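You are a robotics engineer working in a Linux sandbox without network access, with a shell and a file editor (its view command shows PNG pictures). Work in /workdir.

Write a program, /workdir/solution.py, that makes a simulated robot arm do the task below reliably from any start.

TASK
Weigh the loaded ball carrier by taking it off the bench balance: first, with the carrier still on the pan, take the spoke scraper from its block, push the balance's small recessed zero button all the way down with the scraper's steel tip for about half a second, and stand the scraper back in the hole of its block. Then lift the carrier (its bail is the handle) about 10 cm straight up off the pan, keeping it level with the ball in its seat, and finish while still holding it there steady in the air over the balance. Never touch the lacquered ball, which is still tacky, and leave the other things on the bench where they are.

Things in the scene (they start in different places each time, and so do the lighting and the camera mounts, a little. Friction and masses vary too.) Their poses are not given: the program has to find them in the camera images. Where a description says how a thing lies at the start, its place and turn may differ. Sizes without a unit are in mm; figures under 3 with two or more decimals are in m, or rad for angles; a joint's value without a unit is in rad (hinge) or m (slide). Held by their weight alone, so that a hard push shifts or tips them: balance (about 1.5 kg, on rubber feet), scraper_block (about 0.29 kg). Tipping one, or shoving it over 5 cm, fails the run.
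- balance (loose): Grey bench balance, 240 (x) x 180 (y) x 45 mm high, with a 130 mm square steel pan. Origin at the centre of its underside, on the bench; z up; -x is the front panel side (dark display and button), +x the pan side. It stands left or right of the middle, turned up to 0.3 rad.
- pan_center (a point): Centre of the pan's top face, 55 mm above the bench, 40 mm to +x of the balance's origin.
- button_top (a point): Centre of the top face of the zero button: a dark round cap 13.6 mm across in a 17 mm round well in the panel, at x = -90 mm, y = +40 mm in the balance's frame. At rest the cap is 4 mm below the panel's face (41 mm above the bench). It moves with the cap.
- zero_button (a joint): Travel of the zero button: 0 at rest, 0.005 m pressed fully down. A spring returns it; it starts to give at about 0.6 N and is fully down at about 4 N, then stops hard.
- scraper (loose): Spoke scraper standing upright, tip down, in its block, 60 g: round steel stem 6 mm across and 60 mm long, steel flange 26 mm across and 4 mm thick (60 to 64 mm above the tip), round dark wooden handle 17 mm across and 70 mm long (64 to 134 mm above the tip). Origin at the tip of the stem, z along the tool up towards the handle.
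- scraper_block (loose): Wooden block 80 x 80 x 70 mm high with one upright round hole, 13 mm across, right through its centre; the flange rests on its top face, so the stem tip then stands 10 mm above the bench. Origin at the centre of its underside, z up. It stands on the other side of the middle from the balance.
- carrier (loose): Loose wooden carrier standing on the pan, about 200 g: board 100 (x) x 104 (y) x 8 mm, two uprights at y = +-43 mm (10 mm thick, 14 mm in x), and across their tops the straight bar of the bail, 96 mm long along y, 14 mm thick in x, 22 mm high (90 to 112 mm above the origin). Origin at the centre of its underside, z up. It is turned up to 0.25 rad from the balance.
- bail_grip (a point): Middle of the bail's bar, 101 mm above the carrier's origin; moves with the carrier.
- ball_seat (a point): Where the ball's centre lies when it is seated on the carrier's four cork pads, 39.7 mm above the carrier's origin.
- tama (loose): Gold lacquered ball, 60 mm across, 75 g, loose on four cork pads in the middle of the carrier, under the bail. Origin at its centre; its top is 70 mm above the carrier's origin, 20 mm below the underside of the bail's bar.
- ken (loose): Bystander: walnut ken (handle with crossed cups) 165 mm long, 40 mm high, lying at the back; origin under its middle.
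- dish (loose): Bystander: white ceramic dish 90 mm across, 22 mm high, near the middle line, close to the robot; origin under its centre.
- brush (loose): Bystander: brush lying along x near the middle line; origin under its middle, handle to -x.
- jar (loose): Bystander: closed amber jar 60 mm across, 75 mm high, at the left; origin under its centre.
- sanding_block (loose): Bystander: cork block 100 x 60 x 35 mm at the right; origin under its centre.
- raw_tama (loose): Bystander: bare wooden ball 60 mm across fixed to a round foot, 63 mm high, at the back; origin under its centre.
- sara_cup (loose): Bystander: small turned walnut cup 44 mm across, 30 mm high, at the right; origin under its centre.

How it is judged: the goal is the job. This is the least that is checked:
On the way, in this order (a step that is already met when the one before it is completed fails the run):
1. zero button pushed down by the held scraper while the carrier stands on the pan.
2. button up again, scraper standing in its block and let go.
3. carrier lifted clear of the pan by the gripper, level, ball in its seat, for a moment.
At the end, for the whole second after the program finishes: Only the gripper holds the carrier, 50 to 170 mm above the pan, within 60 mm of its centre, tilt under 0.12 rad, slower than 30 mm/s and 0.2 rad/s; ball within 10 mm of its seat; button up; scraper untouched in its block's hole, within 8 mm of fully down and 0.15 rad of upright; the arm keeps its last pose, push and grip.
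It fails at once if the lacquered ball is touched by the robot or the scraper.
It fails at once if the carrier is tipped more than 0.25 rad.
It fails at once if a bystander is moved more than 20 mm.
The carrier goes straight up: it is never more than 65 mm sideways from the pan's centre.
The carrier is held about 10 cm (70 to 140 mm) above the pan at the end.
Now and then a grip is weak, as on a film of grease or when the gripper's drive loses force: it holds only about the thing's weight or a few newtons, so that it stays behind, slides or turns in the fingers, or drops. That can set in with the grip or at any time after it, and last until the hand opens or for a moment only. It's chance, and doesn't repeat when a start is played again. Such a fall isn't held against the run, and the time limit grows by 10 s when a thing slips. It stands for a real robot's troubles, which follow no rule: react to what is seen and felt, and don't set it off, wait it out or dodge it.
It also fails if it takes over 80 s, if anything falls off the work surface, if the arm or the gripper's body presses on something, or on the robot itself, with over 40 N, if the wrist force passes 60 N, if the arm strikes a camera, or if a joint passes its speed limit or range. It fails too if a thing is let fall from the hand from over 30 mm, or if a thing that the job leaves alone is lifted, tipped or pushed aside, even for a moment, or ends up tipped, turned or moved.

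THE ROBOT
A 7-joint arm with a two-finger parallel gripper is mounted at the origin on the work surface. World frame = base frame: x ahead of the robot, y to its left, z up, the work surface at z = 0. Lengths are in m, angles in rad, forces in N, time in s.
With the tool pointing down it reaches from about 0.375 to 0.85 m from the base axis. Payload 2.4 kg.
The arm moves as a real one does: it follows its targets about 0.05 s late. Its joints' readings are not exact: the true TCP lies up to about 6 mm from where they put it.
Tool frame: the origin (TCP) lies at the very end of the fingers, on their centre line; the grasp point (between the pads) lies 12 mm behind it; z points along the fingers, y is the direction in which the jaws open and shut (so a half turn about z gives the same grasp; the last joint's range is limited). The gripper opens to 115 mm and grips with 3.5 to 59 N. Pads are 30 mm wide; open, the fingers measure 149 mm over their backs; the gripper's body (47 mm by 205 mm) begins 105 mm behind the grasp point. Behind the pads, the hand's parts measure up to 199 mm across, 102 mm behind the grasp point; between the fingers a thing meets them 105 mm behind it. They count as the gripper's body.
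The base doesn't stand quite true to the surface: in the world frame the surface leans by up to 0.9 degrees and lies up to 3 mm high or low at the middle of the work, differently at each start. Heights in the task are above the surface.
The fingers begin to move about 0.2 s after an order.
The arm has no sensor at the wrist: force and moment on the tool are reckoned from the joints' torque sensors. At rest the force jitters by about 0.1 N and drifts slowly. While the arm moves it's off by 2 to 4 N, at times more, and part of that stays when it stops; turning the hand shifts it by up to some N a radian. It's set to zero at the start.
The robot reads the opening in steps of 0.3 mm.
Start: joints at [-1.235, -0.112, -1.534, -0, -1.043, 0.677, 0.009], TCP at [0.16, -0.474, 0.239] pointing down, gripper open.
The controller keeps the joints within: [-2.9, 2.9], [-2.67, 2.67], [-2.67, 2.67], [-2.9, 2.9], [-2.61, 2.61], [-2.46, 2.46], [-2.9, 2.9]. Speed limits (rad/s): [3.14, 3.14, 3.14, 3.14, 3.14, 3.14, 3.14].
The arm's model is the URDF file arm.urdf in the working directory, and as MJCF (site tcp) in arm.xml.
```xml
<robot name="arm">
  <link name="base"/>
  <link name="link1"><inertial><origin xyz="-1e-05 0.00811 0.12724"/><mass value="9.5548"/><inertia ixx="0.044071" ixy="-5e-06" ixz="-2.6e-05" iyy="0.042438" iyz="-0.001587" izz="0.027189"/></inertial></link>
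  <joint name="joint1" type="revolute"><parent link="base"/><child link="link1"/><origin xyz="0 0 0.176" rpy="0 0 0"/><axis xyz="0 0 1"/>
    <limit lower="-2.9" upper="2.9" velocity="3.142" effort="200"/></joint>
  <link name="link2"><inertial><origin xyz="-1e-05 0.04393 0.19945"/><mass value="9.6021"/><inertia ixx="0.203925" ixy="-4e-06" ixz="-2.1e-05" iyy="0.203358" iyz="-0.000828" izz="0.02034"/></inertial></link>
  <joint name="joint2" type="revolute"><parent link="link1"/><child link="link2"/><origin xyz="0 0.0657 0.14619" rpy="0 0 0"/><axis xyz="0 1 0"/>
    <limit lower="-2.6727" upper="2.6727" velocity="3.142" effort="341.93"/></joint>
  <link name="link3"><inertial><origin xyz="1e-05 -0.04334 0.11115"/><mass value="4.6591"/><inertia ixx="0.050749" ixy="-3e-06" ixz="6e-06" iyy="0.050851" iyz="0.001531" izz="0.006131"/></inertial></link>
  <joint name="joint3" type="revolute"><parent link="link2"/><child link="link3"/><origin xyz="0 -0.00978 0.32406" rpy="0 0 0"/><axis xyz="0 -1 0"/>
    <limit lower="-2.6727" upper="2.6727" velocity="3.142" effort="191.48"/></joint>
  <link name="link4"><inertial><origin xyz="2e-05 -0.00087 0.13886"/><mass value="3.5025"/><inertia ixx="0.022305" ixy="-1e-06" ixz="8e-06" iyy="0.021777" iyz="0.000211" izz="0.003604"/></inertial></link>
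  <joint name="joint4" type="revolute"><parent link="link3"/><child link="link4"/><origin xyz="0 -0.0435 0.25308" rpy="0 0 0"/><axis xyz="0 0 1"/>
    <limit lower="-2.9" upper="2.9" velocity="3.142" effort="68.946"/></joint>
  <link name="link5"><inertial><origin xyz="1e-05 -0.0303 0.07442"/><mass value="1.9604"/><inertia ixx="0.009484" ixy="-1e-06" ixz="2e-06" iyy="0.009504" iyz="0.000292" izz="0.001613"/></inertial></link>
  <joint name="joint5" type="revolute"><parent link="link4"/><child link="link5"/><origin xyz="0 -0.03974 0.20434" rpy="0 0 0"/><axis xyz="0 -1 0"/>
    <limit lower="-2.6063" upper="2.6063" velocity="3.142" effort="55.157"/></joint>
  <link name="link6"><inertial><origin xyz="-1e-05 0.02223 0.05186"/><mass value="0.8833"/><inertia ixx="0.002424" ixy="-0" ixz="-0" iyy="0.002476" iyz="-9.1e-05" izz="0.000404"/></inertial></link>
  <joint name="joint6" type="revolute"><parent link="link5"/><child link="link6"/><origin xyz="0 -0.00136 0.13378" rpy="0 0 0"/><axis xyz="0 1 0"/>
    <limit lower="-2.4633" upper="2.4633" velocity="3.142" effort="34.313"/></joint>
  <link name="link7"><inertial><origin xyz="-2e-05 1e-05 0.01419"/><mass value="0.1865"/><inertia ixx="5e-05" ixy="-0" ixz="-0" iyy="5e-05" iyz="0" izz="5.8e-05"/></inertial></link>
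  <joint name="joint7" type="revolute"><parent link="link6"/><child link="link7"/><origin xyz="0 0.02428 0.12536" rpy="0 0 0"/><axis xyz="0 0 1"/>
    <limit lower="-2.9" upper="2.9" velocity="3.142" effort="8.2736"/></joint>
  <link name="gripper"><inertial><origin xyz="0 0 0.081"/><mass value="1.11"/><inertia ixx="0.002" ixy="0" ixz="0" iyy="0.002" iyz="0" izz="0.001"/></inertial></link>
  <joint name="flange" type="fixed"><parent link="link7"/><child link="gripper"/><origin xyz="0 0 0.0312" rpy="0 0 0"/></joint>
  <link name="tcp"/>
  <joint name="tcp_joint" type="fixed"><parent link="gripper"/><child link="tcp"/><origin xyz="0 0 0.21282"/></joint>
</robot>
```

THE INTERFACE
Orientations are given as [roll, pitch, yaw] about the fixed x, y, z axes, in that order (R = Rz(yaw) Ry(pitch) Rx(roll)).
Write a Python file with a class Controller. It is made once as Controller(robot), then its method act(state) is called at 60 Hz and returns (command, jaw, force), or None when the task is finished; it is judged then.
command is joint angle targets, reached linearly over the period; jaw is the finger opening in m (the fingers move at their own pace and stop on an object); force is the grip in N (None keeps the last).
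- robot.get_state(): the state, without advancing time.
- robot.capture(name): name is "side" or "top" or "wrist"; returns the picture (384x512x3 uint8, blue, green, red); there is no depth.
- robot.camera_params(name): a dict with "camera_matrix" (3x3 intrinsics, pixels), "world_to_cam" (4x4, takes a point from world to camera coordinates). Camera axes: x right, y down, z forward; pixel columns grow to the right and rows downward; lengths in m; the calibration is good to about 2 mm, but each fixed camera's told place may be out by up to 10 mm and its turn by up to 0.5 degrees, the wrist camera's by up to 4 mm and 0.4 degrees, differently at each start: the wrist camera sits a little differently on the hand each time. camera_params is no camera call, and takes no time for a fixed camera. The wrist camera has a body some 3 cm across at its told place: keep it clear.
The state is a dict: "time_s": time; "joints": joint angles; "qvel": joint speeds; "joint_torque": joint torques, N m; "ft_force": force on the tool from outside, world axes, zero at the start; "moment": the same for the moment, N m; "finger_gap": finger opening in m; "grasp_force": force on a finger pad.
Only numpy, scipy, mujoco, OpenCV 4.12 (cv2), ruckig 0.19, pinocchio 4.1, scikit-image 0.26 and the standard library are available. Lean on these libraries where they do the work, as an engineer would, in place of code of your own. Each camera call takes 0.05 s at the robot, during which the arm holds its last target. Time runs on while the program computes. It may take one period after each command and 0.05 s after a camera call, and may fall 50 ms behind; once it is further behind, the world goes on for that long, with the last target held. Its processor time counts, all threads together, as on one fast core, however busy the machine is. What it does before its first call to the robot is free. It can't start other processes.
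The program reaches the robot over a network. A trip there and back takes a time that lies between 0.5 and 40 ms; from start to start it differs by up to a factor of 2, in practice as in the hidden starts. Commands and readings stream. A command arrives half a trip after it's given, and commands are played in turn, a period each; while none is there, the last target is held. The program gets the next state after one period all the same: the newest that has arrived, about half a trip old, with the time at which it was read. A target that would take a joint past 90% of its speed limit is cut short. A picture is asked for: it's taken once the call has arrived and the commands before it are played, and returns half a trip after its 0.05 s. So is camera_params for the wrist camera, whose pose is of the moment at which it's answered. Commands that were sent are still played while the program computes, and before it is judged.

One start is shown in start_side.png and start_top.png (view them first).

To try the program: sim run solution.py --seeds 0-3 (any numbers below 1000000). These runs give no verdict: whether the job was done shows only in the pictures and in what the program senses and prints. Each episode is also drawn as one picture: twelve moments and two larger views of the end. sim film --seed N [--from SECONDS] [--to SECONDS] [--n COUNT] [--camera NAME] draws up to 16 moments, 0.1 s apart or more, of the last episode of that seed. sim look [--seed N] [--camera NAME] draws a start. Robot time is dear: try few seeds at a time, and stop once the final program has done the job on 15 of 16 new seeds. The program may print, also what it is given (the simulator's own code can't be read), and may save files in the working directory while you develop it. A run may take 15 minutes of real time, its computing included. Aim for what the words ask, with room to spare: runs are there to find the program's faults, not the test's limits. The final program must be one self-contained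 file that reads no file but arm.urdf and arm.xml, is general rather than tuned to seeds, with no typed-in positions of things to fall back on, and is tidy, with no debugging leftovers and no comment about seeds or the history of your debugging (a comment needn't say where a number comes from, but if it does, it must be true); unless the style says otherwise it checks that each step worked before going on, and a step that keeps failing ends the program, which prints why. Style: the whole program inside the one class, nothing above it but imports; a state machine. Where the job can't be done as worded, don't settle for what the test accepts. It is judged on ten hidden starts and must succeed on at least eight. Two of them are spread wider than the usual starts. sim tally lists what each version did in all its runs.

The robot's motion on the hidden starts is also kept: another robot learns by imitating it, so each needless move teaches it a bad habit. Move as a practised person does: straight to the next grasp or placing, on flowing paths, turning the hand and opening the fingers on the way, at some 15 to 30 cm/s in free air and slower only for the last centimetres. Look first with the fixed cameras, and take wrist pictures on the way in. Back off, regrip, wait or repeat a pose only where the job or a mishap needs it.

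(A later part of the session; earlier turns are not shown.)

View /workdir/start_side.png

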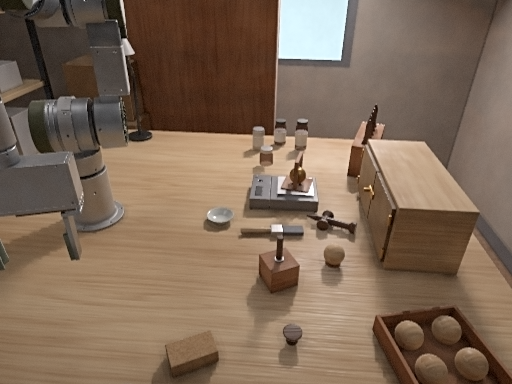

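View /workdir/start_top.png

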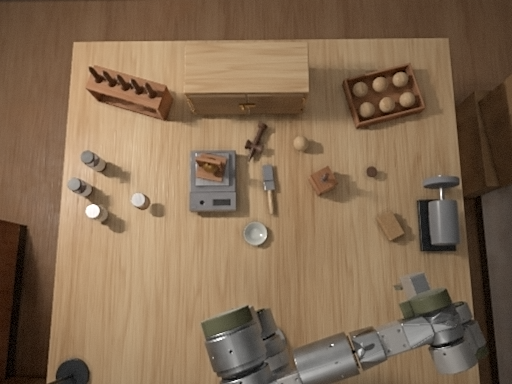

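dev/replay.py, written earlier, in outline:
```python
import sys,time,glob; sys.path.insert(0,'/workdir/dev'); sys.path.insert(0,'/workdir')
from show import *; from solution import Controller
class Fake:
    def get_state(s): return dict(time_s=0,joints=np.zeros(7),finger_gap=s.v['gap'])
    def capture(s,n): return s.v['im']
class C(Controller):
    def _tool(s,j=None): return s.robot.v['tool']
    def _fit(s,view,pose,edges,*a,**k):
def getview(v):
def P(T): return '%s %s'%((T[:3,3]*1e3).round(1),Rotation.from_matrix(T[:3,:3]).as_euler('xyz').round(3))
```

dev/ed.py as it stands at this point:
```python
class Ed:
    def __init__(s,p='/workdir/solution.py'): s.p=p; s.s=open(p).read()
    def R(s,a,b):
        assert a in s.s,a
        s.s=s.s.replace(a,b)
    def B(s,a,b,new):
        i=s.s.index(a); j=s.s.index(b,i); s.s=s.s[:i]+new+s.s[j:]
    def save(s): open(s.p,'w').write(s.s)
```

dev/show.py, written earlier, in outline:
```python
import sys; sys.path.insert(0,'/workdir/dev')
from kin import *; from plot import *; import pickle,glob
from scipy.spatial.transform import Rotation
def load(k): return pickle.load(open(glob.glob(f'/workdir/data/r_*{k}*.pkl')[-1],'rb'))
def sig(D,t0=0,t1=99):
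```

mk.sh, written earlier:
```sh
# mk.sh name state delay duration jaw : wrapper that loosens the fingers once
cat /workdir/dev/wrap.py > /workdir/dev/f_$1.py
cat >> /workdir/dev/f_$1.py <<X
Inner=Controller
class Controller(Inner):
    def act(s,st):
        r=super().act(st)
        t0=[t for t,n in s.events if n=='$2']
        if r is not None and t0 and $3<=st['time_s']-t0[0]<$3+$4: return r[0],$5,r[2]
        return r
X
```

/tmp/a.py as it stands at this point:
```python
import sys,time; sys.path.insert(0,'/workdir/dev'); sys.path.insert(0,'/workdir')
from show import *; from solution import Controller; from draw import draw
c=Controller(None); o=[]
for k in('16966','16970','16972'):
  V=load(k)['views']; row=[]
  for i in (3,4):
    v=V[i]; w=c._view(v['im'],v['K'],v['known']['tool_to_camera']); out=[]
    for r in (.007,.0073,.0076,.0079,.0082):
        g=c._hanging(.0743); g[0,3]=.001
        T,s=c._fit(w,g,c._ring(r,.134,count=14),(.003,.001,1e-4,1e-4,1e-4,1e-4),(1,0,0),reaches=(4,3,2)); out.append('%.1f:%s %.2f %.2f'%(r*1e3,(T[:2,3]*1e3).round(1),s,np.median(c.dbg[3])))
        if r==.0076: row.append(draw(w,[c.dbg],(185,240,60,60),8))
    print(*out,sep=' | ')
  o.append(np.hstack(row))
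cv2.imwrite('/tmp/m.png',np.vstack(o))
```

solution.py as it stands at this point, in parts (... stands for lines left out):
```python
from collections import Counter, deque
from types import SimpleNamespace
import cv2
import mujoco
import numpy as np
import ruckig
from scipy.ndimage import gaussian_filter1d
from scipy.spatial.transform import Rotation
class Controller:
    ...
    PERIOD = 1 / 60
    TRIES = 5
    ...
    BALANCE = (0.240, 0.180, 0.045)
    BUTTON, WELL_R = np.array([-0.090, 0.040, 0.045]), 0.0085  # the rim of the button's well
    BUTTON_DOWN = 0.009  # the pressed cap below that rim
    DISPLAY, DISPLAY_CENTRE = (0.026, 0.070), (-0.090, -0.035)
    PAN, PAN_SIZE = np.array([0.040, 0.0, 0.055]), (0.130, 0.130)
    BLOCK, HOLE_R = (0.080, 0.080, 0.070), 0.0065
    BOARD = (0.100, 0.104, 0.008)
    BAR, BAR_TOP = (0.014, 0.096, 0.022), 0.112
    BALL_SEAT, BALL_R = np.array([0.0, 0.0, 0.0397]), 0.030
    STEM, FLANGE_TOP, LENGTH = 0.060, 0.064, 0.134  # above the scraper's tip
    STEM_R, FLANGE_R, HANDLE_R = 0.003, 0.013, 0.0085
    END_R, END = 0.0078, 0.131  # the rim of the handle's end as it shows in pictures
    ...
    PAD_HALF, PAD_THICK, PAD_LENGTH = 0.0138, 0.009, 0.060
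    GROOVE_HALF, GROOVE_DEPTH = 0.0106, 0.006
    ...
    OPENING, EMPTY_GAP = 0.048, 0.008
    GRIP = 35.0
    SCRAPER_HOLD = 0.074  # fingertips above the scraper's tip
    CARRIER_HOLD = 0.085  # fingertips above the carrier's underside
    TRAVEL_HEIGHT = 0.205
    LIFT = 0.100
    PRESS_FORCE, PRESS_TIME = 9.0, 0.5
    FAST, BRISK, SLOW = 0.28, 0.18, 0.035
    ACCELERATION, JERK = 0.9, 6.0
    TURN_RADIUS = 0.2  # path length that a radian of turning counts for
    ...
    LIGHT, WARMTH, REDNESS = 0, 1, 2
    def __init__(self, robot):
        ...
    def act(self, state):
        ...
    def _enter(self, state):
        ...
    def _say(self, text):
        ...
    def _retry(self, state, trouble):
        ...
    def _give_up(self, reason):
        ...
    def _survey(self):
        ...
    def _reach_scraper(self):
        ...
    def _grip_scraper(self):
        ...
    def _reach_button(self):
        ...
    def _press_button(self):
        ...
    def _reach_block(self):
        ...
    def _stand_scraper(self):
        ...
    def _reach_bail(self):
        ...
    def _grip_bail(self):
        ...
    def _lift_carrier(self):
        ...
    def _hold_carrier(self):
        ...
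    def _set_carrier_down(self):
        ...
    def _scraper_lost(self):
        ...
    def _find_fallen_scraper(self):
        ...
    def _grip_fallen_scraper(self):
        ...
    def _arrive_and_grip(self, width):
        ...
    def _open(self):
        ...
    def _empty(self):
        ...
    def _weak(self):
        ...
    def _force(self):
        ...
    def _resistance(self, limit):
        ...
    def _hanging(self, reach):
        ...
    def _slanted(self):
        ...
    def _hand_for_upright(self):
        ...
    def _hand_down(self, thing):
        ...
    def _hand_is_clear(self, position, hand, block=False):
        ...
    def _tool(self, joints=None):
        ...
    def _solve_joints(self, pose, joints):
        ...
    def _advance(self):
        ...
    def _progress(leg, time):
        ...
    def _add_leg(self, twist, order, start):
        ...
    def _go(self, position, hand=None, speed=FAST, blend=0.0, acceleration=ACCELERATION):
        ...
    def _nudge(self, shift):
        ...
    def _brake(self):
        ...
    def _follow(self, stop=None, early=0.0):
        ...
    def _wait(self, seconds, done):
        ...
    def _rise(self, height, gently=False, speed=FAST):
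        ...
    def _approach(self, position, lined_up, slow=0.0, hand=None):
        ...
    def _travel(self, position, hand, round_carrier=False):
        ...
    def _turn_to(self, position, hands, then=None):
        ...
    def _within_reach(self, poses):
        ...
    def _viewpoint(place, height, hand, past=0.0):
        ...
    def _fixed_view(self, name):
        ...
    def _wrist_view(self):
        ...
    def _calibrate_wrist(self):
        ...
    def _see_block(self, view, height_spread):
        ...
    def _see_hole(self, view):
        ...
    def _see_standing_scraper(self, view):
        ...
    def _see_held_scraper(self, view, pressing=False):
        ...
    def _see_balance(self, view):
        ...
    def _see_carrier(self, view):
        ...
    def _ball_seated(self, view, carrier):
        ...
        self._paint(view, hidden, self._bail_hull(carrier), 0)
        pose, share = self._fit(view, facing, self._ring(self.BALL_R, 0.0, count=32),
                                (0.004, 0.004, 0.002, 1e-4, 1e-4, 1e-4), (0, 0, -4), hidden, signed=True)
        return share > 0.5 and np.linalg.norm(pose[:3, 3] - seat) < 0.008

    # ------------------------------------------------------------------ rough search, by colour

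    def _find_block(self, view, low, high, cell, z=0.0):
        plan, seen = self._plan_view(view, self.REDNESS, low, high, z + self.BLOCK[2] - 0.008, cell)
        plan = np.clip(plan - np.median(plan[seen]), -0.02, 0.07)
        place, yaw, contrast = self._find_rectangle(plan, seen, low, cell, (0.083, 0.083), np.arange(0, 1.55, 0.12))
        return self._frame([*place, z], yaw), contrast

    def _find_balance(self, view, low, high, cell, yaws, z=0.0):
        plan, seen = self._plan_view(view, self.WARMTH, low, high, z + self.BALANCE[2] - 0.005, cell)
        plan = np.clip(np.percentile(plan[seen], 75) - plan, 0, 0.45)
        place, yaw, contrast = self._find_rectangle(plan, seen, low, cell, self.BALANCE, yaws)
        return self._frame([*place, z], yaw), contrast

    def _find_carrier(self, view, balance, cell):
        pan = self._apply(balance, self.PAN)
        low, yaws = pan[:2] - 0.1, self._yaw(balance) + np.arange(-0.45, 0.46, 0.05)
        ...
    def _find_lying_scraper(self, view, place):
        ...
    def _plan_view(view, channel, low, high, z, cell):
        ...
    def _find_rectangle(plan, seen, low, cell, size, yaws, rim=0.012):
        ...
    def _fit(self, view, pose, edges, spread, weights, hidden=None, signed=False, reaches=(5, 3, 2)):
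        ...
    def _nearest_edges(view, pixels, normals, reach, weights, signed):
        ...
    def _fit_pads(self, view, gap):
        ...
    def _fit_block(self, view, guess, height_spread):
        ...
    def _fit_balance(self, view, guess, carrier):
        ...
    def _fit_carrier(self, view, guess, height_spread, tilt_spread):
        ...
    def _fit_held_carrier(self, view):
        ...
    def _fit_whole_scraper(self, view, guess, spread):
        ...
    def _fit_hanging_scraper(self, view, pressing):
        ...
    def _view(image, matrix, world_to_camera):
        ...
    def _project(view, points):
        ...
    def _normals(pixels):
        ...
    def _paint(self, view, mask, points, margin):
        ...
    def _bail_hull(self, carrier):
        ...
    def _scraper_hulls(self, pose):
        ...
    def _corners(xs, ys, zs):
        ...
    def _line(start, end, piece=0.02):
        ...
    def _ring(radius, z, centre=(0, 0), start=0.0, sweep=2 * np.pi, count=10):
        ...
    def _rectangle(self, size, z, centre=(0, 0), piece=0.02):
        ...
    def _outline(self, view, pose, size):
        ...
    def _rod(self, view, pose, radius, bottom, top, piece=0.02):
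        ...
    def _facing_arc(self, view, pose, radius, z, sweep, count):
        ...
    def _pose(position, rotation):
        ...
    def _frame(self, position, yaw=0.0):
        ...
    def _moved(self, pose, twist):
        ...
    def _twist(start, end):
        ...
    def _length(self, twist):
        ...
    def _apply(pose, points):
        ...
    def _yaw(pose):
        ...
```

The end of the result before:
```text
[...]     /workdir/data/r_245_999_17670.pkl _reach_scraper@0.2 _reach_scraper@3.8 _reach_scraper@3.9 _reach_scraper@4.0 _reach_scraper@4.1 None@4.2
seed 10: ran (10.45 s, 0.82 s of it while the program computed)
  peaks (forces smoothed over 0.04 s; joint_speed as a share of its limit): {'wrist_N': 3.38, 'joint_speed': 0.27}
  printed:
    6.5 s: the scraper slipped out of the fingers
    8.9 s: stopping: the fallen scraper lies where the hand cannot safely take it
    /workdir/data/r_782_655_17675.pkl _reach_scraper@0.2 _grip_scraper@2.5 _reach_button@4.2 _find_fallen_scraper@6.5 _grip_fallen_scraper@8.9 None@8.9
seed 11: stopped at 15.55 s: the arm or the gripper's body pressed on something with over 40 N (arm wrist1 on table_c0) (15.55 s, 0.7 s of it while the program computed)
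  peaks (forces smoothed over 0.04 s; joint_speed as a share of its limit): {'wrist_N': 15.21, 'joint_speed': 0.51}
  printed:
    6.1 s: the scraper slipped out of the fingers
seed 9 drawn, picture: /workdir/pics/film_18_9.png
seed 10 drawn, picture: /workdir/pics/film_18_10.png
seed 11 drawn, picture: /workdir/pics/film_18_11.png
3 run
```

```bash
cd /workdir; python - <<'E'
import sys; sys.path.insert(0,'/workdir/dev')
from replay import *
D=load('17670'); v=D['views'][2]; c,w=getview(v); m=w.maps
g=lambda x,k:cv2.cvtColor(np.clip(110+k*(x-np.median(x)),0,255).astype('u1'),cv2.COLOR_GRAY2BGR)
D['views']=D['views'][:3]
a=np.hstack([views(D,box=(0,0,512,384),k=1,n=1),g(m[...,2],1500),g(m[...,1],300)])
D=load('17675'); b=views(D,box=(0,0,512,384),k=1,n=3)
cv2.imwrite('/tmp/v.png',np.vstack([a,b]))
E
```

View /tmp/v.png

View /workdir/pics/film_18_11.png

```text
2 3.8 _reach_scraper _fit_block [773.4 134.5  -7.7] [-0.    -0.     0.789] 0.21
2 2.5 _reach_scraper _fit_block [ 605.5 -235.8  -10.3] [ 0.001 -0.003  0.339] 1.0
2 2.5 _reach_scraper _see_standing_scraper [ 605.7 -235.6   -0.3] [ 0.001 -0.003  0.339] 1.0
2 2.5 _reach_scraper _see_standing_scraper [ 606.  -235.5   -0.3] [0.007 0.007 0.339] 0.9
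3 7.8 _find_fallen_scraper _fit_whole_scraper [544.2 -56.2  15.2] [ 3.139  1.467 -1.481] 0.8
3 7.8 _find_fallen_scraper _fit_whole_scraper [525.2 138.5  10.6] [-0.794  1.57  -2.268] 0.53
3 7.8 _find_fallen_scraper _fit_whole_scraper [843.   41.9   9.8] [-3.117  1.536 -0.534] 0.53
3 7.8 _find_fallen_scraper _fit_whole_scraper [669.  138.9   9.5] [3.125 1.493 2.706] 0.37
3 7.8 _find_fallen_scraper _fit_whole_scraper [782.7 -18.5  14.4] [ 3.098  1.548 -1.607] 0.4
3 7.8 _find_fallen_scraper _fit_whole_scraper [767.4 176.9   9.6] [3.103 1.519 1.684] 0.27
3 7.8 _find_fallen_scraper _fit_whole_scraper [670.6 218.3  56.1] [-3.128  1.467 -0.193] 0.71
3 7.8 _find_fallen_scraper _fit_whole_scraper [473.3 240.8  60. ] [ 0.039  1.536 -0.057] 0.45
3 7.8 _find_fallen_scraper _fit_whole_scraper [595.9 159.1  52.8] [ 3.135  1.469 -1.747] 0.54
3 7.8 _find_fallen_scraper _fit_whole_scraper [625.4 359.7  55.1] [-3.141  1.5    1.428] 0.64
4 8.2 _find_fallen_scraper _fit_whole_scraper [543.  -55.6  16.2] [-3.14   1.497 -1.482] 0.63
4 8.2 _find_fallen_scraper _fit_whole_scraper [525.3 138.7  10.4] [-0.111  1.562 -1.59 ] 0.57
4 8.2 _find_fallen_scraper _fit_whole_scraper [783.2 -17.4  13.3] [ 3.137  1.516 -1.575] 0.47
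4 8.2 _find_fallen_scraper _fit_whole_scraper [783.6 180.2  10.4] [3.121 1.518 1.566] 0.47
4 8.2 _find_fallen_scraper _fit_whole_scraper [668.4 215.9  58.4] [-3.14   1.51  -0.167] 0.62
4 8.2 _find_fallen_scraper _fit_whole_scraper [473.5 248.6  59.1] [-3.093  1.553  3.005] 0.67
4 8.2 _find_fallen_scraper _fit_whole_scraper [592.6 148.2  55.3] [ 3.141  1.494 -1.742] 0.43
4 8.2 _find_fallen_scraper _fit_whole_scraper [626.1 359.1  55.3] [-3.139  1.499  1.424] 0.82
4 8.2 _find_fallen_scraper _fit_whole_scraper [660.2  85.2  10.1] [ 3.045  1.537 -3.026] 0.5
4 8.2 _find_fallen_scraper _fit_whole_scraper [860.4 115.6  12.5] [-3.11   1.545  0.162] 0.47
5 8.4 _find_fallen_scraper _fit_whole_scraper [543.6 -53.3   9. ] [ 3.137  1.461 -1.488] 0.77
5 8.4 _find_fallen_scraper _fit_whole_scraper [525.5 138.6  10.7] [-2.978  1.565  1.825] 0.57
5 8.4 _find_fallen_scraper _fit_whole_scraper [841.2  40.2   8.5] [-3.088  1.554 -0.524] 0.57
5 8.4 _find_fallen_scraper _fit_whole_scraper [669.8 139.1   9.3] [3.134 1.481 2.71 ] 0.33
5 8.4 _find_fallen_scraper _fit_whole_scraper [773.4 -17.7  13.4] [-3.05   1.56  -1.533] 0.43
5 8.4 _find_fallen_scraper _fit_whole_scraper [782.3 180.6   7.4] [-3.141  1.502  1.628] 0.5
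5 8.4 _find_fallen_scraper _fit_whole_scraper [668.6 216.4  58.2] [-3.141  1.5   -0.164] 0.62
5 8.4 _find_fallen_scraper _fit_whole_scraper [474.  250.5  58.9] [-3.064  1.558  3.015] 0.59
5 8.4 _find_fallen_scraper _fit_whole_scraper [595.4 147.7  55.3] [ 3.137  1.48  -1.723] 0.5
5 8.4 _find_fallen_scraper _fit_whole_scraper [625.3 359.1  55.3] [-3.141  1.5    1.43 ] 0.73
6 8.7 _find_fallen_scraper _fit_whole_scraper [543.2 -55.4  16. ] [-3.141  1.502 -1.482] 0.67
6 8.7 _find_fallen_scraper _fit_whole_scraper [526.2 138.4  10.5] [-1.912  1.57   2.885] 0.53
6 8.7 _find_fallen_scraper _fit_whole_scraper [842.7  41.5   8.9] [-3.114  1.541 -0.537] 0.6
6 8.7 _find_fallen_scraper _fit_whole_scraper [670.  139.4  10.6] [3.089 1.533 2.644] 0.3
6 8.7 _find_fallen_scraper _fit_whole_scraper [773.1 -18.7  11.9] [-2.872  1.57  -1.392] 0.37
6 8.7 _find_fallen_scraper _fit_whole_scraper [783.5 180.2   9.6] [3.127 1.515 1.584] 0.5
6 8.7 _find_fallen_scraper _fit_whole_scraper [669.5 214.5  55.3] [-3.137  1.488 -0.198] 0.76
6 8.7 _find_fallen_scraper _fit_whole_scraper [474.  250.8  59. ] [-3.026  1.559  3.05 ] 0.53
6 8.7 _find_fallen_scraper _fit_whole_scraper [595.5 148.5  55.3] [ 3.14   1.468 -1.722] 0.5
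6 8.7 _find_fallen_scraper _fit_whole_scraper [626.1 359.2  55.3] [-3.14   1.5    1.425] 0.82
7 8.9 _find_fallen_scraper _fit_whole_scraper [544.  -53.2   7.5] [ 3.138  1.468 -1.485] 0.8
7 8.9 _find_fallen_scraper _fit_whole_scraper [526.2 138.5  10.7] [-0.213  1.565 -1.7  ] 0.57
7 8.9 _find_fallen_scraper _fit_whole_scraper [840.7  39.4   7.6] [-2.808  1.568 -0.253] 0.67
7 8.9 _find_fallen_scraper _fit_whole_scraper [663.7 138.8  10.6] [2.997 1.547 2.578] 0.37
7 8.9 _find_fallen_scraper _fit_whole_scraper [773.6 -18.3  13.1] [-3.114  1.558 -1.604] 0.3
7 8.9 _find_fallen_scraper _fit_whole_scraper [783.2 180.3   8.9] [3.119 1.517 1.582] 0.53
7 8.9 _find_fallen_scraper _fit_whole_scraper [670.1 218.2  54.5] [ 3.135  1.498 -0.169] 0.67
7 8.9 _find_fallen_scraper _fit_whole_scraper [473.9 250.6  59.3] [-2.956  1.563  3.121] 0.59
7 8.9 _find_fallen_scraper _fit_whole_scraper [593.3 148.5  55.2] [ 3.139  1.484 -1.74 ] 0.47
7 8.9 _find_fallen_scraper _fit_whole_scraper [625.6 359.3  55.3] [-3.136  1.5    1.433] 0.82
```

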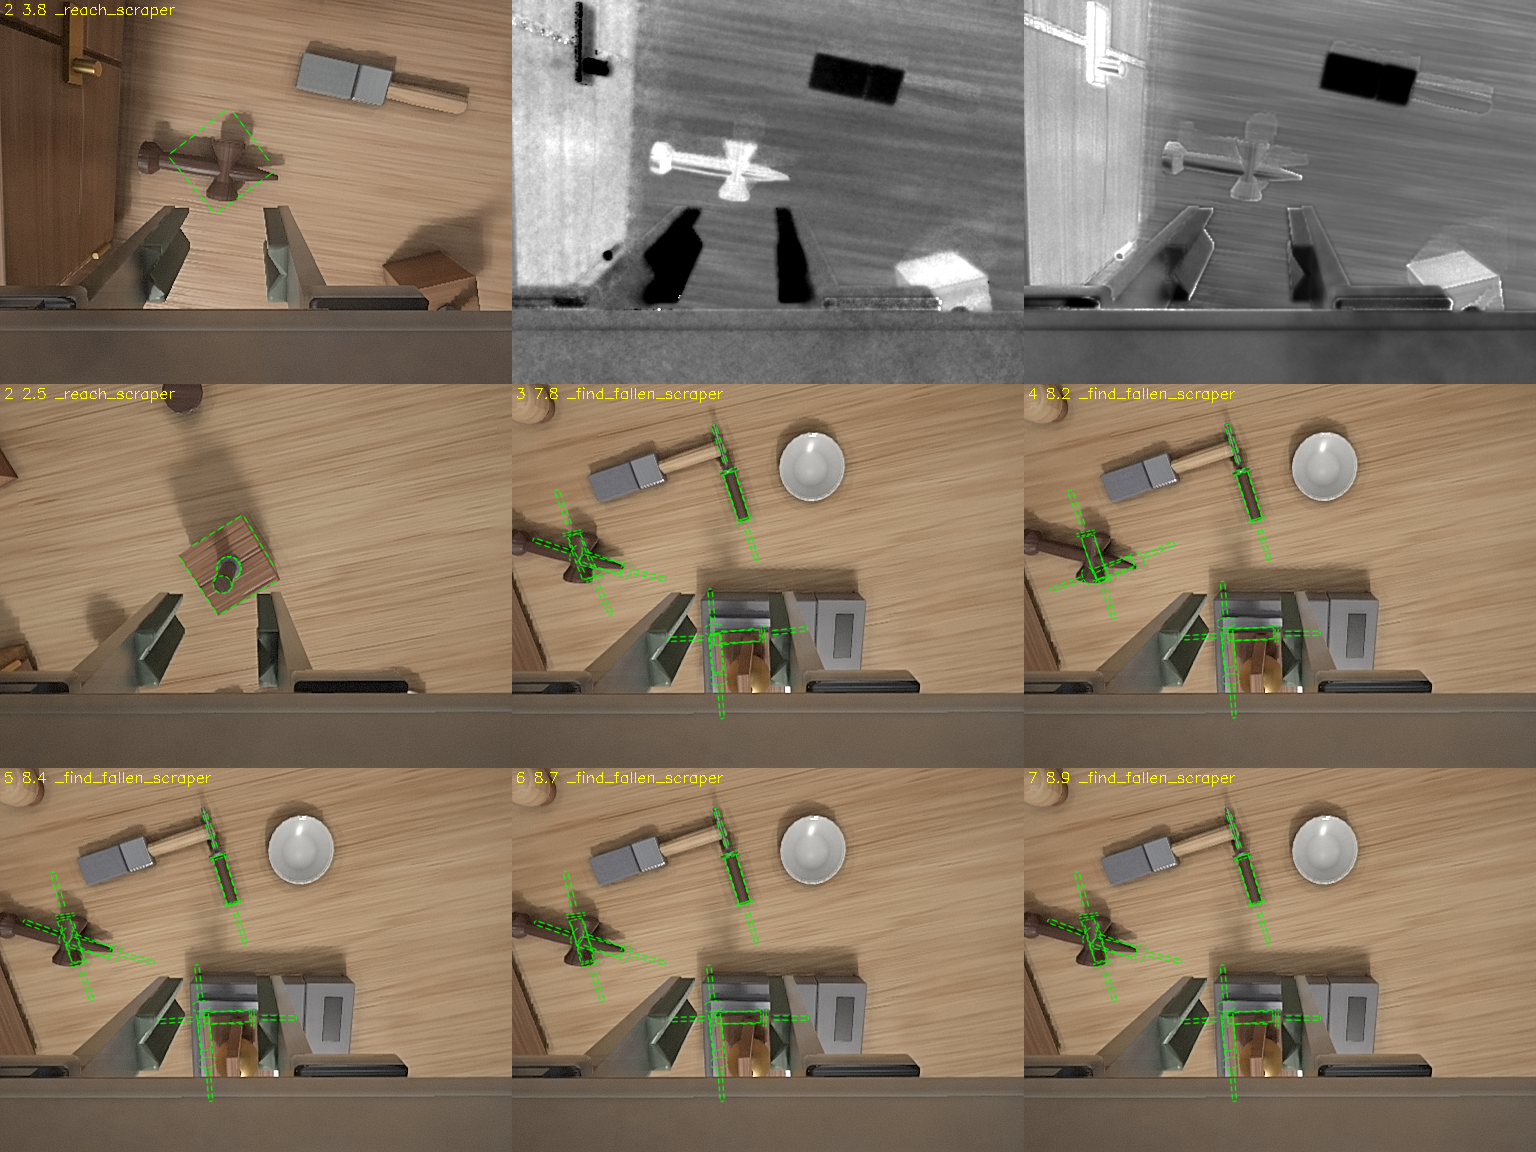

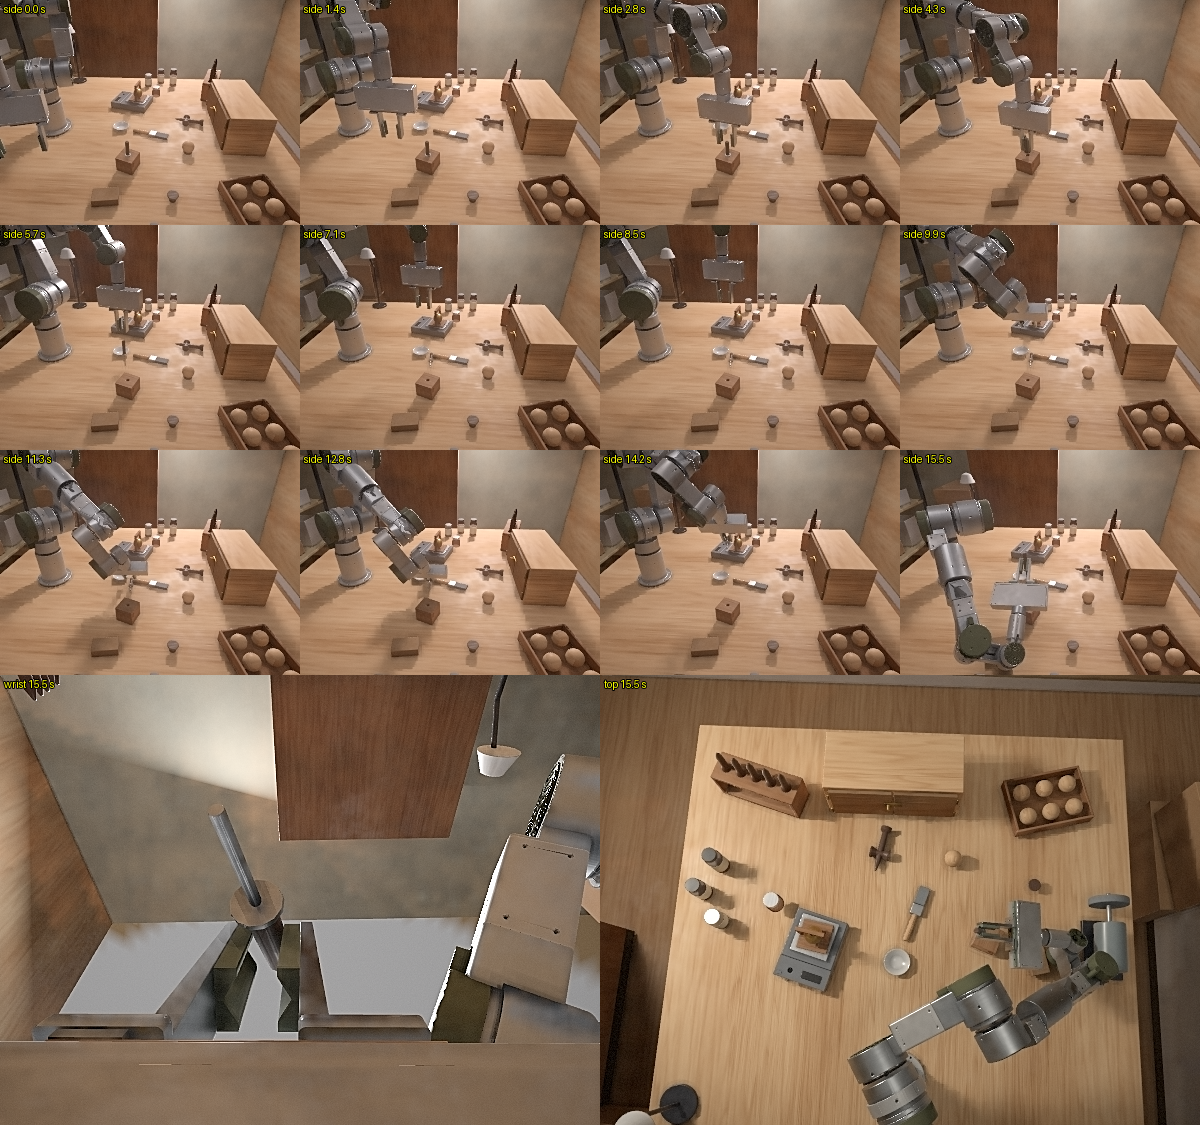

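```bash
cd /workdir; for s in $(seq 42 140); do f=$(sim look --seed $s --camera top | awk '{print $2}'); mv $f data/top/$s.png; done; python - <<'E'
import sys; sys.path.insert(0,'/workdir/dev')
from ed import *
e=Ed()
e.B("    def _find_block(","    def _find_balance",'''    def _find_block(self, view, low, high, cell, z=0.0):
        """Each red patch is scaled to the same strength, so that its shape decides."""
        plan, seen = self._plan_view(view, self.REDNESS, low, high, z + self.BLOCK[2] - 0.008, cell)
        plan = np.clip(plan - np.median(plan[seen]), 0, 0.07) * seen
        around = np.ones((round(0.05 / cell) | 1,) * 2, np.uint8)
        plan = np.minimum(1, plan / np.maximum(0.03, 0.9 * cv2.dilate(cv2.GaussianBlur(plan, (0, 0), 0.008 / cell), around)))
        place, yaw, contrast = self._find_rectangle(plan, seen, low, cell, (0.083, 0.083), np.arange(0, 1.55, 0.12))
        return self._frame([*place, z], yaw), contrast

''')
e.save()
E
cat > dev/toptest.py <<'E'
import sys; sys.path.insert(0,'/workdir/dev'); sys.path.insert(0,'/workdir')
from show import *; from solution import Controller
class C(Controller):
    def _find_rectangle(s,plan,seen,low,cell,size,yaws,rim=.012):
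        r=Controller._find_rectangle(plan,seen,low,cell,size,yaws,rim)
        p=plan.copy(); cv2.circle(p,np.round((r[0]-low)[::-1]/cell).astype(int).tolist(),int(.065/cell),0,-1)
        s.second=Controller._find_rectangle(p,seen,low,cell,size,yaws,rim); return r
c=C(None); p=pickle.load(open('/workdir/data/p0_1.pkl','rb'))['top_p']; T=[]; R=[]
for s in range(2,141):
    im=cv2.imread(f'/workdir/data/top/{s}.png'); v=c._view(im,p['camera_matrix'],p['world_to_cam'])
    b,g=c._find_balance(v,(.25,-.55),(.85,.55),.006,np.arange(-.5,.51,.05)); k=c._find_carrier(v,b,.004)
    y=-.45 if b[1,3]>0 else 0
    bl,r=c._find_block(v,(.3,y),(.8,y+.45),.005)
    R.append([s,r,c.second[2],r-c.second[2],g,*b[:2,3],c._yaw(b),c._yaw(k)-c._yaw(b),*bl[:2,3],*(k[:2,3]-c._apply(b,c.PAN)[:2])])
    for P,sz in((b,c.BALANCE),(bl,c.BLOCK),(k,c.BOARD)): cv2.polylines(im,[c._project(v,c._apply(P,c._rectangle(sz,sz[2]))).reshape(-1,2).round().astype('i4')],True,(0,255,0))
    T.append(im[120:280,130:390])
R=np.array(R); print(R[np.argsort(R[:,3])][:10]); print(R.min(0)); print(R.max(0))
o=[T[i] for i in np.argsort(R[:,3])[:24]]
cv2.imwrite('/tmp/m.png',np.vstack([np.hstack(o[i:i+6]) for i in range(0,24,6)]))
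E
python dev/toptest.py
```

View /tmp/m.png

```text
[[114.       0.513    0.5297  -0.0167   0.2502   0.586   -0.316    0.1      0.05     0.76     0.075   -0.004   -0.008 ]
 [ 93.       0.4739   0.4815  -0.0076   0.2415   0.556   -0.214   -0.05    -0.15     0.67     0.15    -0.008    0.004 ]
 [ 51.       0.5165   0.5184  -0.0019   0.2631   0.532   -0.178   -0.2     -0.15     0.745    0.1      0.       0.004 ]
 [  9.       0.5358   0.5356   0.0002   0.2716   0.604   -0.166    0.2     -0.25     0.49     0.26    -0.004   -0.004 ]
 [ 70.       0.5663   0.5641   0.0022   0.239    0.544    0.224    0.25    -0.15     0.485   -0.415   -0.008   -0.012 ]
 [ 88.       0.4755   0.4717   0.0038   0.2688   0.526   -0.166    0.1      0.05     0.52     0.25    -0.008   -0.004 ]
 [134.       0.525    0.5198   0.0051   0.234    0.532   -0.226    0.15    -0.2      0.745    0.12    -0.004    0.    ]
 [ 33.       0.4795   0.4738   0.0057   0.2409   0.598   -0.142   -0.2     -0.15     0.77     0.06    -0.004   -0.004 ]
 [ 45.       0.3744   0.3664   0.008    0.2382   0.556    0.302    0.15     0.1      0.65    -0.055    0.       0.004 ]
 [ 91.       0.4059   0.3969   0.009    0.2341   0.64     0.152   -0.1      0.15     0.545   -0.155    0.      -0.008 ]]
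[ 2.      0.3734  0.1524 -0.0167  0.1807  0.412  -0.388  -0.35   -0.25    0.415  -0.43   -0.012  -0.012 ]
[140.       0.6791   0.5724   0.4519   0.2894   0.67     0.332    0.3      0.25     0.775    0.32     0.004    0.008 ]
```

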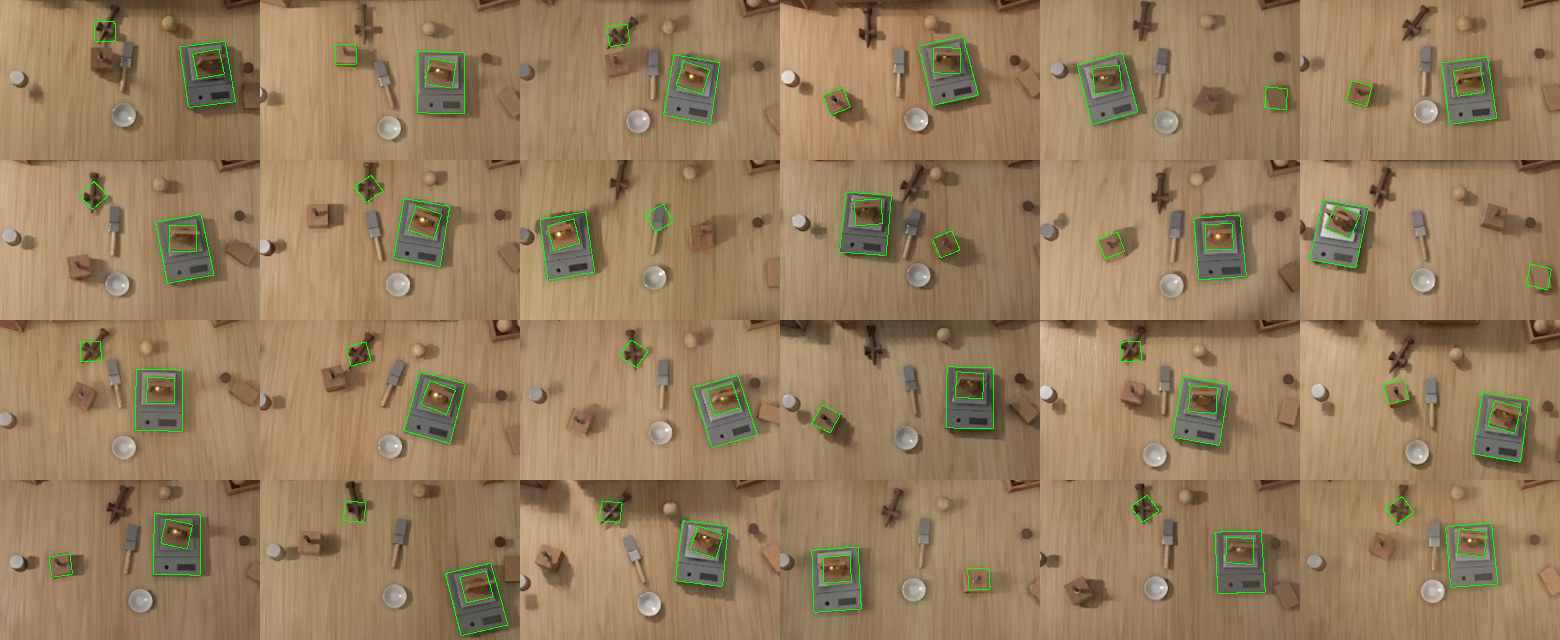

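```bash
cd /workdir; python - <<'E'
import sys; sys.path.insert(0,'/workdir/dev')
from ed import *
e=Ed()
e.B("    def _find_block(","    def _find_balance",'''    def _find_block(self, view, low, high, cell, z=0.0):
        plan, seen = self._plan_view(view, self.REDNESS, low, high, z + self.BLOCK[2] - 0.008, cell)
        plan = np.clip(plan - np.median(plan[seen]), -0.02, 0.1)
        place, yaw, likeness = self._find_rectangle(plan, seen, low, cell, (0.083, 0.083), np.arange(0, 1.55, 0.12),
                                                    rim=0.02, noise=0.008)
        return self._frame([*place, z], yaw), likeness

''')
e.B("    def _find_rectangle(","    # -----",'''    def _find_rectangle(plan, seen, low, cell, size, yaws, rim=0.012, noise=None):
        """Best place in a plan view for a bright rectangle with a dark rim: (x, y), yaw, score.

        The score is the contrast or, if the plan's `noise` is given, the correlation with that shape.
        """
        n = int((np.hypot(size[0], size[1]) / 2 + rim) / cell)
        x, y = np.mgrid[-n:n + 1, -n:n + 1] * cell
        total, share = (cv2.GaussianBlur(layer.astype(np.float32), (0, 0), 0.012 / cell) for layer in (plan * seen, seen))
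        plan = np.where(seen, plan, total / (share + 0.01)).astype(np.float32)

        def filtered(layer, kernel):
            return cv2.filter2D(layer, -1, kernel.astype(np.float32), borderType=cv2.BORDER_CONSTANT)

        best = (None, 0.0, -np.inf)
        for yaw in yaws:
            u, v = x * np.cos(yaw) + y * np.sin(yaw), y * np.cos(yaw) - x * np.sin(yaw)
            outside = np.maximum(np.abs(u) - size[0] / 2, np.abs(v) - size[1] / 2)
            inner = np.clip(0.5 - outside / cell, 0, 1)
            outer = np.clip(0.5 - (outside - rim) / cell, 0, 1) - inner
            inner *= outside > -0.025
            inner, outer = inner / inner.sum(), outer / outer.sum()
            scores = filtered(plan, inner - outer)
            if noise is not None:
                window = (inner + outer) / 2
                scores /= 2 * np.sqrt(filtered(plan ** 2, window) - filtered(plan, window) ** 2 + noise ** 2)
            _, score, _, (col, row) = cv2.minMaxLoc(scores)
            if score > best[2]:
                best = (np.asarray(low) + cell * np.array([row, col]), yaw, score)
        return best

''')
e.save()
e=Ed('/workdir/dev/toptest.py'); e.R("rim=.012)","rim=.012,noise=None)"); e.R("yaws,rim)","yaws,rim,noise)"); e.save()
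E
python dev/toptest.py
```

View /tmp/m.png

```text
[[ 81.       0.7172   0.5998   0.1174   0.2411   0.574   -0.292    0.05    -0.05     0.65     0.23    -0.008    0.004 ]
 [  7.       0.8531   0.721    0.1321   0.2566   0.538   -0.19    -0.25    -0.15     0.655    0.195   -0.004   -0.    ]
 [ 65.       0.8293   0.684    0.1453   0.2537   0.568   -0.262   -0.2      0.2      0.44     0.145   -0.004   -0.    ]
 [ 70.       0.8536   0.6974   0.1562   0.2397   0.538    0.224    0.25    -0.15     0.485   -0.16     0.      -0.012 ]
 [ 59.       0.8532   0.6887   0.1645   0.2357   0.526   -0.184   -0.05    -0.15     0.61     0.21     0.004    0.    ]
 [ 30.       0.8705   0.7054   0.1651   0.2249   0.52     0.224    0.05     0.2      0.475   -0.16     0.       0.    ]
 [ 74.       0.8704   0.7023   0.1681   0.2451   0.424   -0.292    0.1      0.05     0.47     0.225   -0.       0.    ]
 [  9.       0.7986   0.6279   0.1707   0.268    0.604   -0.166    0.2     -0.2      0.49     0.255   -0.004   -0.004 ]
 [ 62.       0.8418   0.6704   0.1714   0.2744   0.652   -0.106   -0.15    -0.15     0.52     0.15    -0.004    0.008 ]
 [110.       0.8247   0.6519   0.1728   0.2377   0.628   -0.202   -0.05    -0.2      0.55     0.25    -0.004    0.004 ]]
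[ 2.      0.7172  0.2683  0.1174  0.1818  0.412  -0.388  -0.35   -0.25    0.435  -0.385  -0.012  -0.012 ]
[140.       0.889    0.721    0.5874   0.2847   0.67     0.332    0.3      0.25     0.685    0.36     0.004    0.008 ]
```

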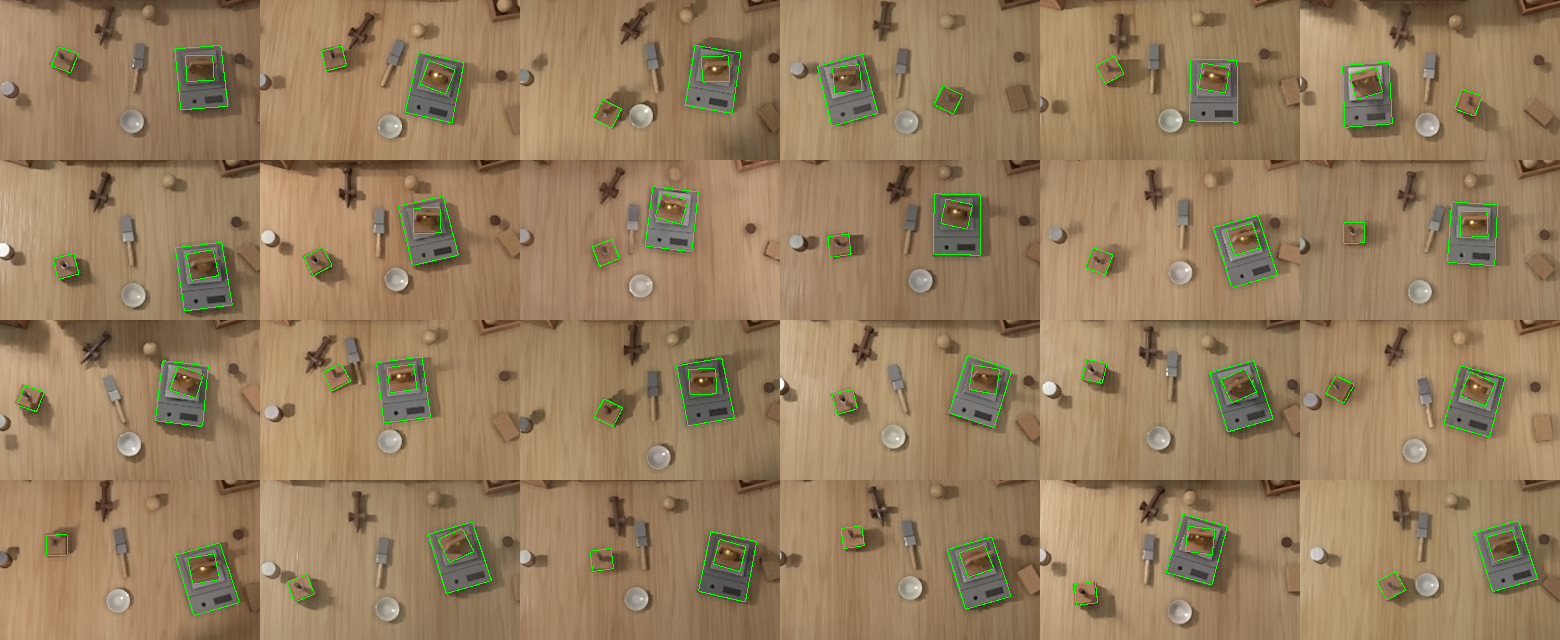

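```bash
cd /workdir; python - <<'E'
import sys; sys.path.insert(0,'/workdir/dev')
from ed import *
e=Ed()
e.R("""        view = self._fixed_view("top")
        yaws = np.arange(-0.5, 0.51, 0.05)
        self.balance, greyness = self._find_balance(view, (0.25, -0.55), (0.85, 0.55), 0.006, yaws)
        self.carrier = self._find_carrier(view, self.balance, 0.004)
        side = -0.45 if self.balance[1, 3] > 0 else 0.0
        self.block, redness = self._find_block(view, (0.3, side), (0.8, side + 0.45), 0.005)
""","""        camera = self.robot.camera_params("top")
        self.overview = self._view(self.robot.capture("top"), camera["camera_matrix"], camera["world_to_cam"])
        yaws = np.arange(-0.5, 0.51, 0.05)
        self.balance, greyness = self._find_balance(self.overview, (0.25, -0.55), (0.85, 0.55), 0.006, yaws)
        self.carrier = self._find_carrier(self.overview, self.balance, 0.004)
        block_found = self._spot_block()
""")
e.R("greyness < 0.08 or redness < 0.012","greyness < 0.08 or not block_found")
e.B("    def _fixed_view(","    def _wrist_view",'''    def _spot_block(self):
        """Looks for the block in the top picture, on the other side of the middle from the balance."""
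        side = -0.5 if self.balance[1, 3] > 0 else 0.0
        self.block, likeness = self._find_block(self.overview, (0.3, side), (0.8, side + 0.5), 0.005)
        return likeness > 0.5

''')
e.R("self.camera_matrix = self.tool_to_camera = None","self.overview = self.camera_matrix = self.tool_to_camera = None")
e.R("""        if not self._see_block(view, 0.006):
""","""        if not self._see_block(view, 0.006):
            if self.scraper is None and self.tries["the wrist camera does not show the block"]:
                self._paint(self.overview, self.overview.hidden,
                            self._apply(self.block, self._corners((-0.05, 0.05), (-0.05, 0.05), (0.06,))), 0)
                if not self._spot_block():
                    return self._give_up("nothing else on the bench looks like the block")
""")
e.R('Rotation.from_euler("y", lean)','Rotation.from_euler("y", -lean)')
e.R("""                if self._length(self._twist(self._tool(joints), pose)) > 0.001 or np.abs(joints - before).max() > 0.18:
                    return False
""","""                missed = self._length(self._twist(self._tool(joints), pose))
                wrist_height = self.data.xpos[4:8, 2].min()
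                if missed > 0.001 or np.abs(joints - before).max() > 0.18 or wrist_height < 0.17:
                    return False
""")
e.R("""        plan, seen = self._plan_view(view, self.REDNESS, low, place + 0.27, bench + 0.01, cell)
""","""        board = self._apply(self.carrier, self._corners((-0.055, 0.055), (-0.055, 0.055), (0,)))
        self._paint(view, view.hidden, np.r_[board, self._bail_hull(self.carrier)], 8)
        plan, seen = self._plan_view(view, self.REDNESS, low, place + 0.27, bench + 0.01, cell)
""")
e.R("plan = np.clip(plan - np.median(plan[seen]), 0, 0.1)\n","plan = np.clip(plan - np.median(plan[seen]), 0, 0.1) * seen\n")
e.R("""        for _ in range(5):
            spot, yaw, _ = self._find_rectangle(plan, seen, low, cell, (0.07, 0.017), np.arange(0, 3.1, 0.13), 0.008)
""","""        for _ in range(3):
            spot, yaw, likeness = self._find_rectangle(plan, seen, low, cell, (0.07, 0.017), np.arange(0, 3.1, 0.13),
                                                       rim=0.015, noise=0.015)
            if likeness < 0.55:
                break
""")
e.R("(0.01, 0.01, 0.004, 0.04, 0.04, 0.1))","(0.01, 0.01, 0.0015, 0.02, 0.02, 0.1))")
e.R("if best_share > 0.85:","if best is not None:");e.R("best, best_share = None, 0.65","best, best_share = None, 0.62")
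e.R("self._length(self._twist(last, self.scraper)) < 0.01","np.linalg.norm(self._apply(self.scraper, handle) - last) < 0.004")
e.R("            last = self.scraper\n","            last = self._apply(self.scraper, handle)\n");e.R("        last = None\n","        last, handle = None, [0, 0, self.LYING_HOLD]\n")
e.R("handle = [0, 0, 0.106]","handle = [0, 0, self.LYING_HOLD]")
e.R("    CARRIER_HOLD =","    LYING_HOLD = 0.106  # the same for a scraper that lies\n    CARRIER_HOLD =")
e.save()
e=Ed('/workdir/dev/replay.py'); e.R("        v['fits']=c.fits","        elif st=='_find_fallen_scraper': T=c._find_lying_scraper(w,v['tool'][:2,3]-.07*v['tool'][:2,0]); r=None if T is None else P(T)\n        elif st=='_grip_fallen_scraper': r=c._fit_whole_scraper(w,c.scraper,(0.005, 0.005, 0.004, 0.03, 0.03, 0.05))[1]\n        v['fits']=c.fits"); e.save()
E
OMP_NUM_THREADS=1 python dev/replay.py 17675;  sh dev/mk.sh drop _reach_button 1.4 0.3 0.022; sim run dev/f_drop.py --seeds 9-11
```

```text
2 2.5 _reach_scraper _fit_block [ 605.5 -235.8  -10.3] [ 0.001 -0.003  0.339] 1.0
2 2.5 _reach_scraper _see_standing_scraper [ 605.7 -235.6   -0.3] [ 0.001 -0.003  0.339] 1.0
2 2.5 _reach_scraper _see_standing_scraper [ 606.  -235.5   -0.3] [0.007 0.007 0.339] 0.9
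3 7.8 _find_fallen_scraper _fit_whole_scraper [544.5 -56.4  11.1] [ 3.139  1.494 -1.478] 0.73
3 7.8 _find_fallen_scraper _fit_whole_scraper [525.1 138.2  11.1] [-3.136  1.529  1.678] 0.53
4 8.2 _find_fallen_scraper _fit_whole_scraper [543.5 -56.1  11.2] [ 3.141  1.504 -1.483] 0.63
4 8.2 _find_fallen_scraper _fit_whole_scraper [525.3 138.4  11.1] [-3.135  1.529  1.674] 0.53
5 8.4 _find_fallen_scraper _fit_whole_scraper [544.7 -53.1   9.9] [ 3.136  1.488 -1.476] 0.87
5 8.4 _find_fallen_scraper _fit_whole_scraper [525.5 138.5  11.2] [-3.134  1.53   1.672] 0.57
6 8.7 _find_fallen_scraper _fit_whole_scraper [543.8 -53.1   9.9] [ 3.138  1.489 -1.484] 0.87
6 8.7 _find_fallen_scraper _fit_whole_scraper [526.  138.4  11.3] [-3.132  1.532  1.67 ] 0.57
7 8.9 _find_fallen_scraper _fit_whole_scraper [544.  -52.9   9.8] [ 3.138  1.49  -1.481] 0.83
7 8.9 _find_fallen_scraper _fit_whole_scraper [526.1 138.2  11.2] [-3.132  1.531  1.669] 0.53
[(None, 0), (None, 0), ((np.True_, np.True_), 0.059), ('[544.5 -56.4  11.1] [ 3.139  1.494 -1.478]', 0.148), ('[543.5 -56.1  11.2] [ 3.141  1.504 -1.483]', 0.144), ('[544.7 -53.1   9.9] [ 3.136  1.488 -1.476]', 0.146), ('[543.8 -53.1   9.9] [ 3.138  1.489 -1.484]', 0.147), ('[544.  -52.9   9.8] [ 3.138  1.49  -1.481]', 0.146)]
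seed 9: ran (51.15 s, 0.32 s of it while the program computed)
  peaks (forces smoothed over 0.04 s; joint_speed as a share of its limit): {'wrist_N': 18.74, 'joint_speed': 0.71}
  printed:
    7.6 s: the scraper slipped out of the fingers
    21.5 s: the scraper did not enter the hole
    36.1 s: balance zeroed, with the tip 5.7 mm down the well
    38.7 s: the scraper has shifted in the fingers
    40.8 s: scraper back in its block
    45.2 s: the grip on the bail gave way
    49.7 s: stopping: the ball is not seen in its seat, and it may not be touched
    /workdir/data/r_245_999_18111.pkl _reach_scraper@0.2 _grip_scraper@3.6 _reach_button@5.3 _find_fallen_scraper@7.6 _grip_fallen_scraper@9.2 _reach_block@19.8 _stand_scraper@20.4 _reach_block@21.5 _stand_scraper@22.5 _reach_scraper@29.2 _grip_scraper@29.8 _reach_button@31.5 _press_button@34.3 _reach_block@36.1 _stand_scraper@38.7 _reach_bail@40.8 _grip_bail@43.4 _lift_carrier@44.9 _set_carrier_down@45.2 _reach_bail@45.9 _grip_bail@46.6 _lift_carrier@48.0 _hold_carrier@49.2 None@49.7
seed 10: ran (27.88 s, 0.61 s of it while the program computed)
  peaks (forces smoothed over 0.04 s; joint_speed as a share of its limit): {'wrist_N': 17.3, 'joint_speed': 0.4}
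  printed:
    6.5 s: the scraper slipped out of the fingers
    8.1 s: the fallen scraper is not in sight
    19.4 s: the scraper did not enter the hole
    21.0 s: the scraper did not enter the hole
    22.8 s: the scraper did not enter the hole
    24.6 s: the scraper did not enter the hole
    26.6 s: stopping: the scraper did not enter the hole, 5 times now
    /workdir/data/r_782_655_18083.pkl _reach_scraper@0.2 _grip_scraper@2.5 _reach_button@4.2 _find_fallen_scraper@6.5 _find_fallen_scraper@8.1 _grip_fallen_scraper@9.6 _reach_block@17.9 _stand_scraper@18.7 _reach_block@19.4 _stand_scraper@20.3 _reach_block@21.0 _stand_scraper@22.1 _reach_block@22.8 _stand_scraper@23.9 _reach_block@24.6 _stand_scraper@25.8 None@26.6
seed 11: ran (36.68 s, 1.37 s of it while the program computed)
  peaks (forces smoothed over 0.04 s; joint_speed as a share of its limit): {'wrist_N': 3.67, 'joint_speed': 0.31}
  printed:
    6.1 s: the scraper slipped out of the fingers
    7.4 s: the fallen scraper is not in sight
    11.8 s: the fingers missed the fallen scraper
    17.5 s: the fingers missed the fallen scraper
    23.3 s: the fingers missed the fallen scraper
    29.5 s: the fingers missed the fallen scraper
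    35.3 s: stopping: the fingers missed the fallen scraper, 5 times now
    /workdir/data/r_894_739_18090.pkl _reach_scraper@0.3 _grip_scraper@2.1 _reach_button@3.8 _find_fallen_scraper@6.1 _find_fallen_scraper@7.4 _grip_fallen_scraper@8.8 _find_fallen_scraper@11.8 _grip_fallen_scraper@14.6 _find_fallen_scraper@17.5 _grip_fallen_scraper@20.4 _find_fallen_scraper@23.3 _grip_fallen_scraper@26.6 _find_fallen_scraper@29.5 _grip_fallen_scraper@32.3 None@35.3
seed 9 drawn, picture: /workdir/pics/film_21_9.png
seed 10 drawn, picture: /workdir/pics/film_21_10.png
seed 11 drawn, picture: /workdir/pics/film_21_11.png
3 run
```

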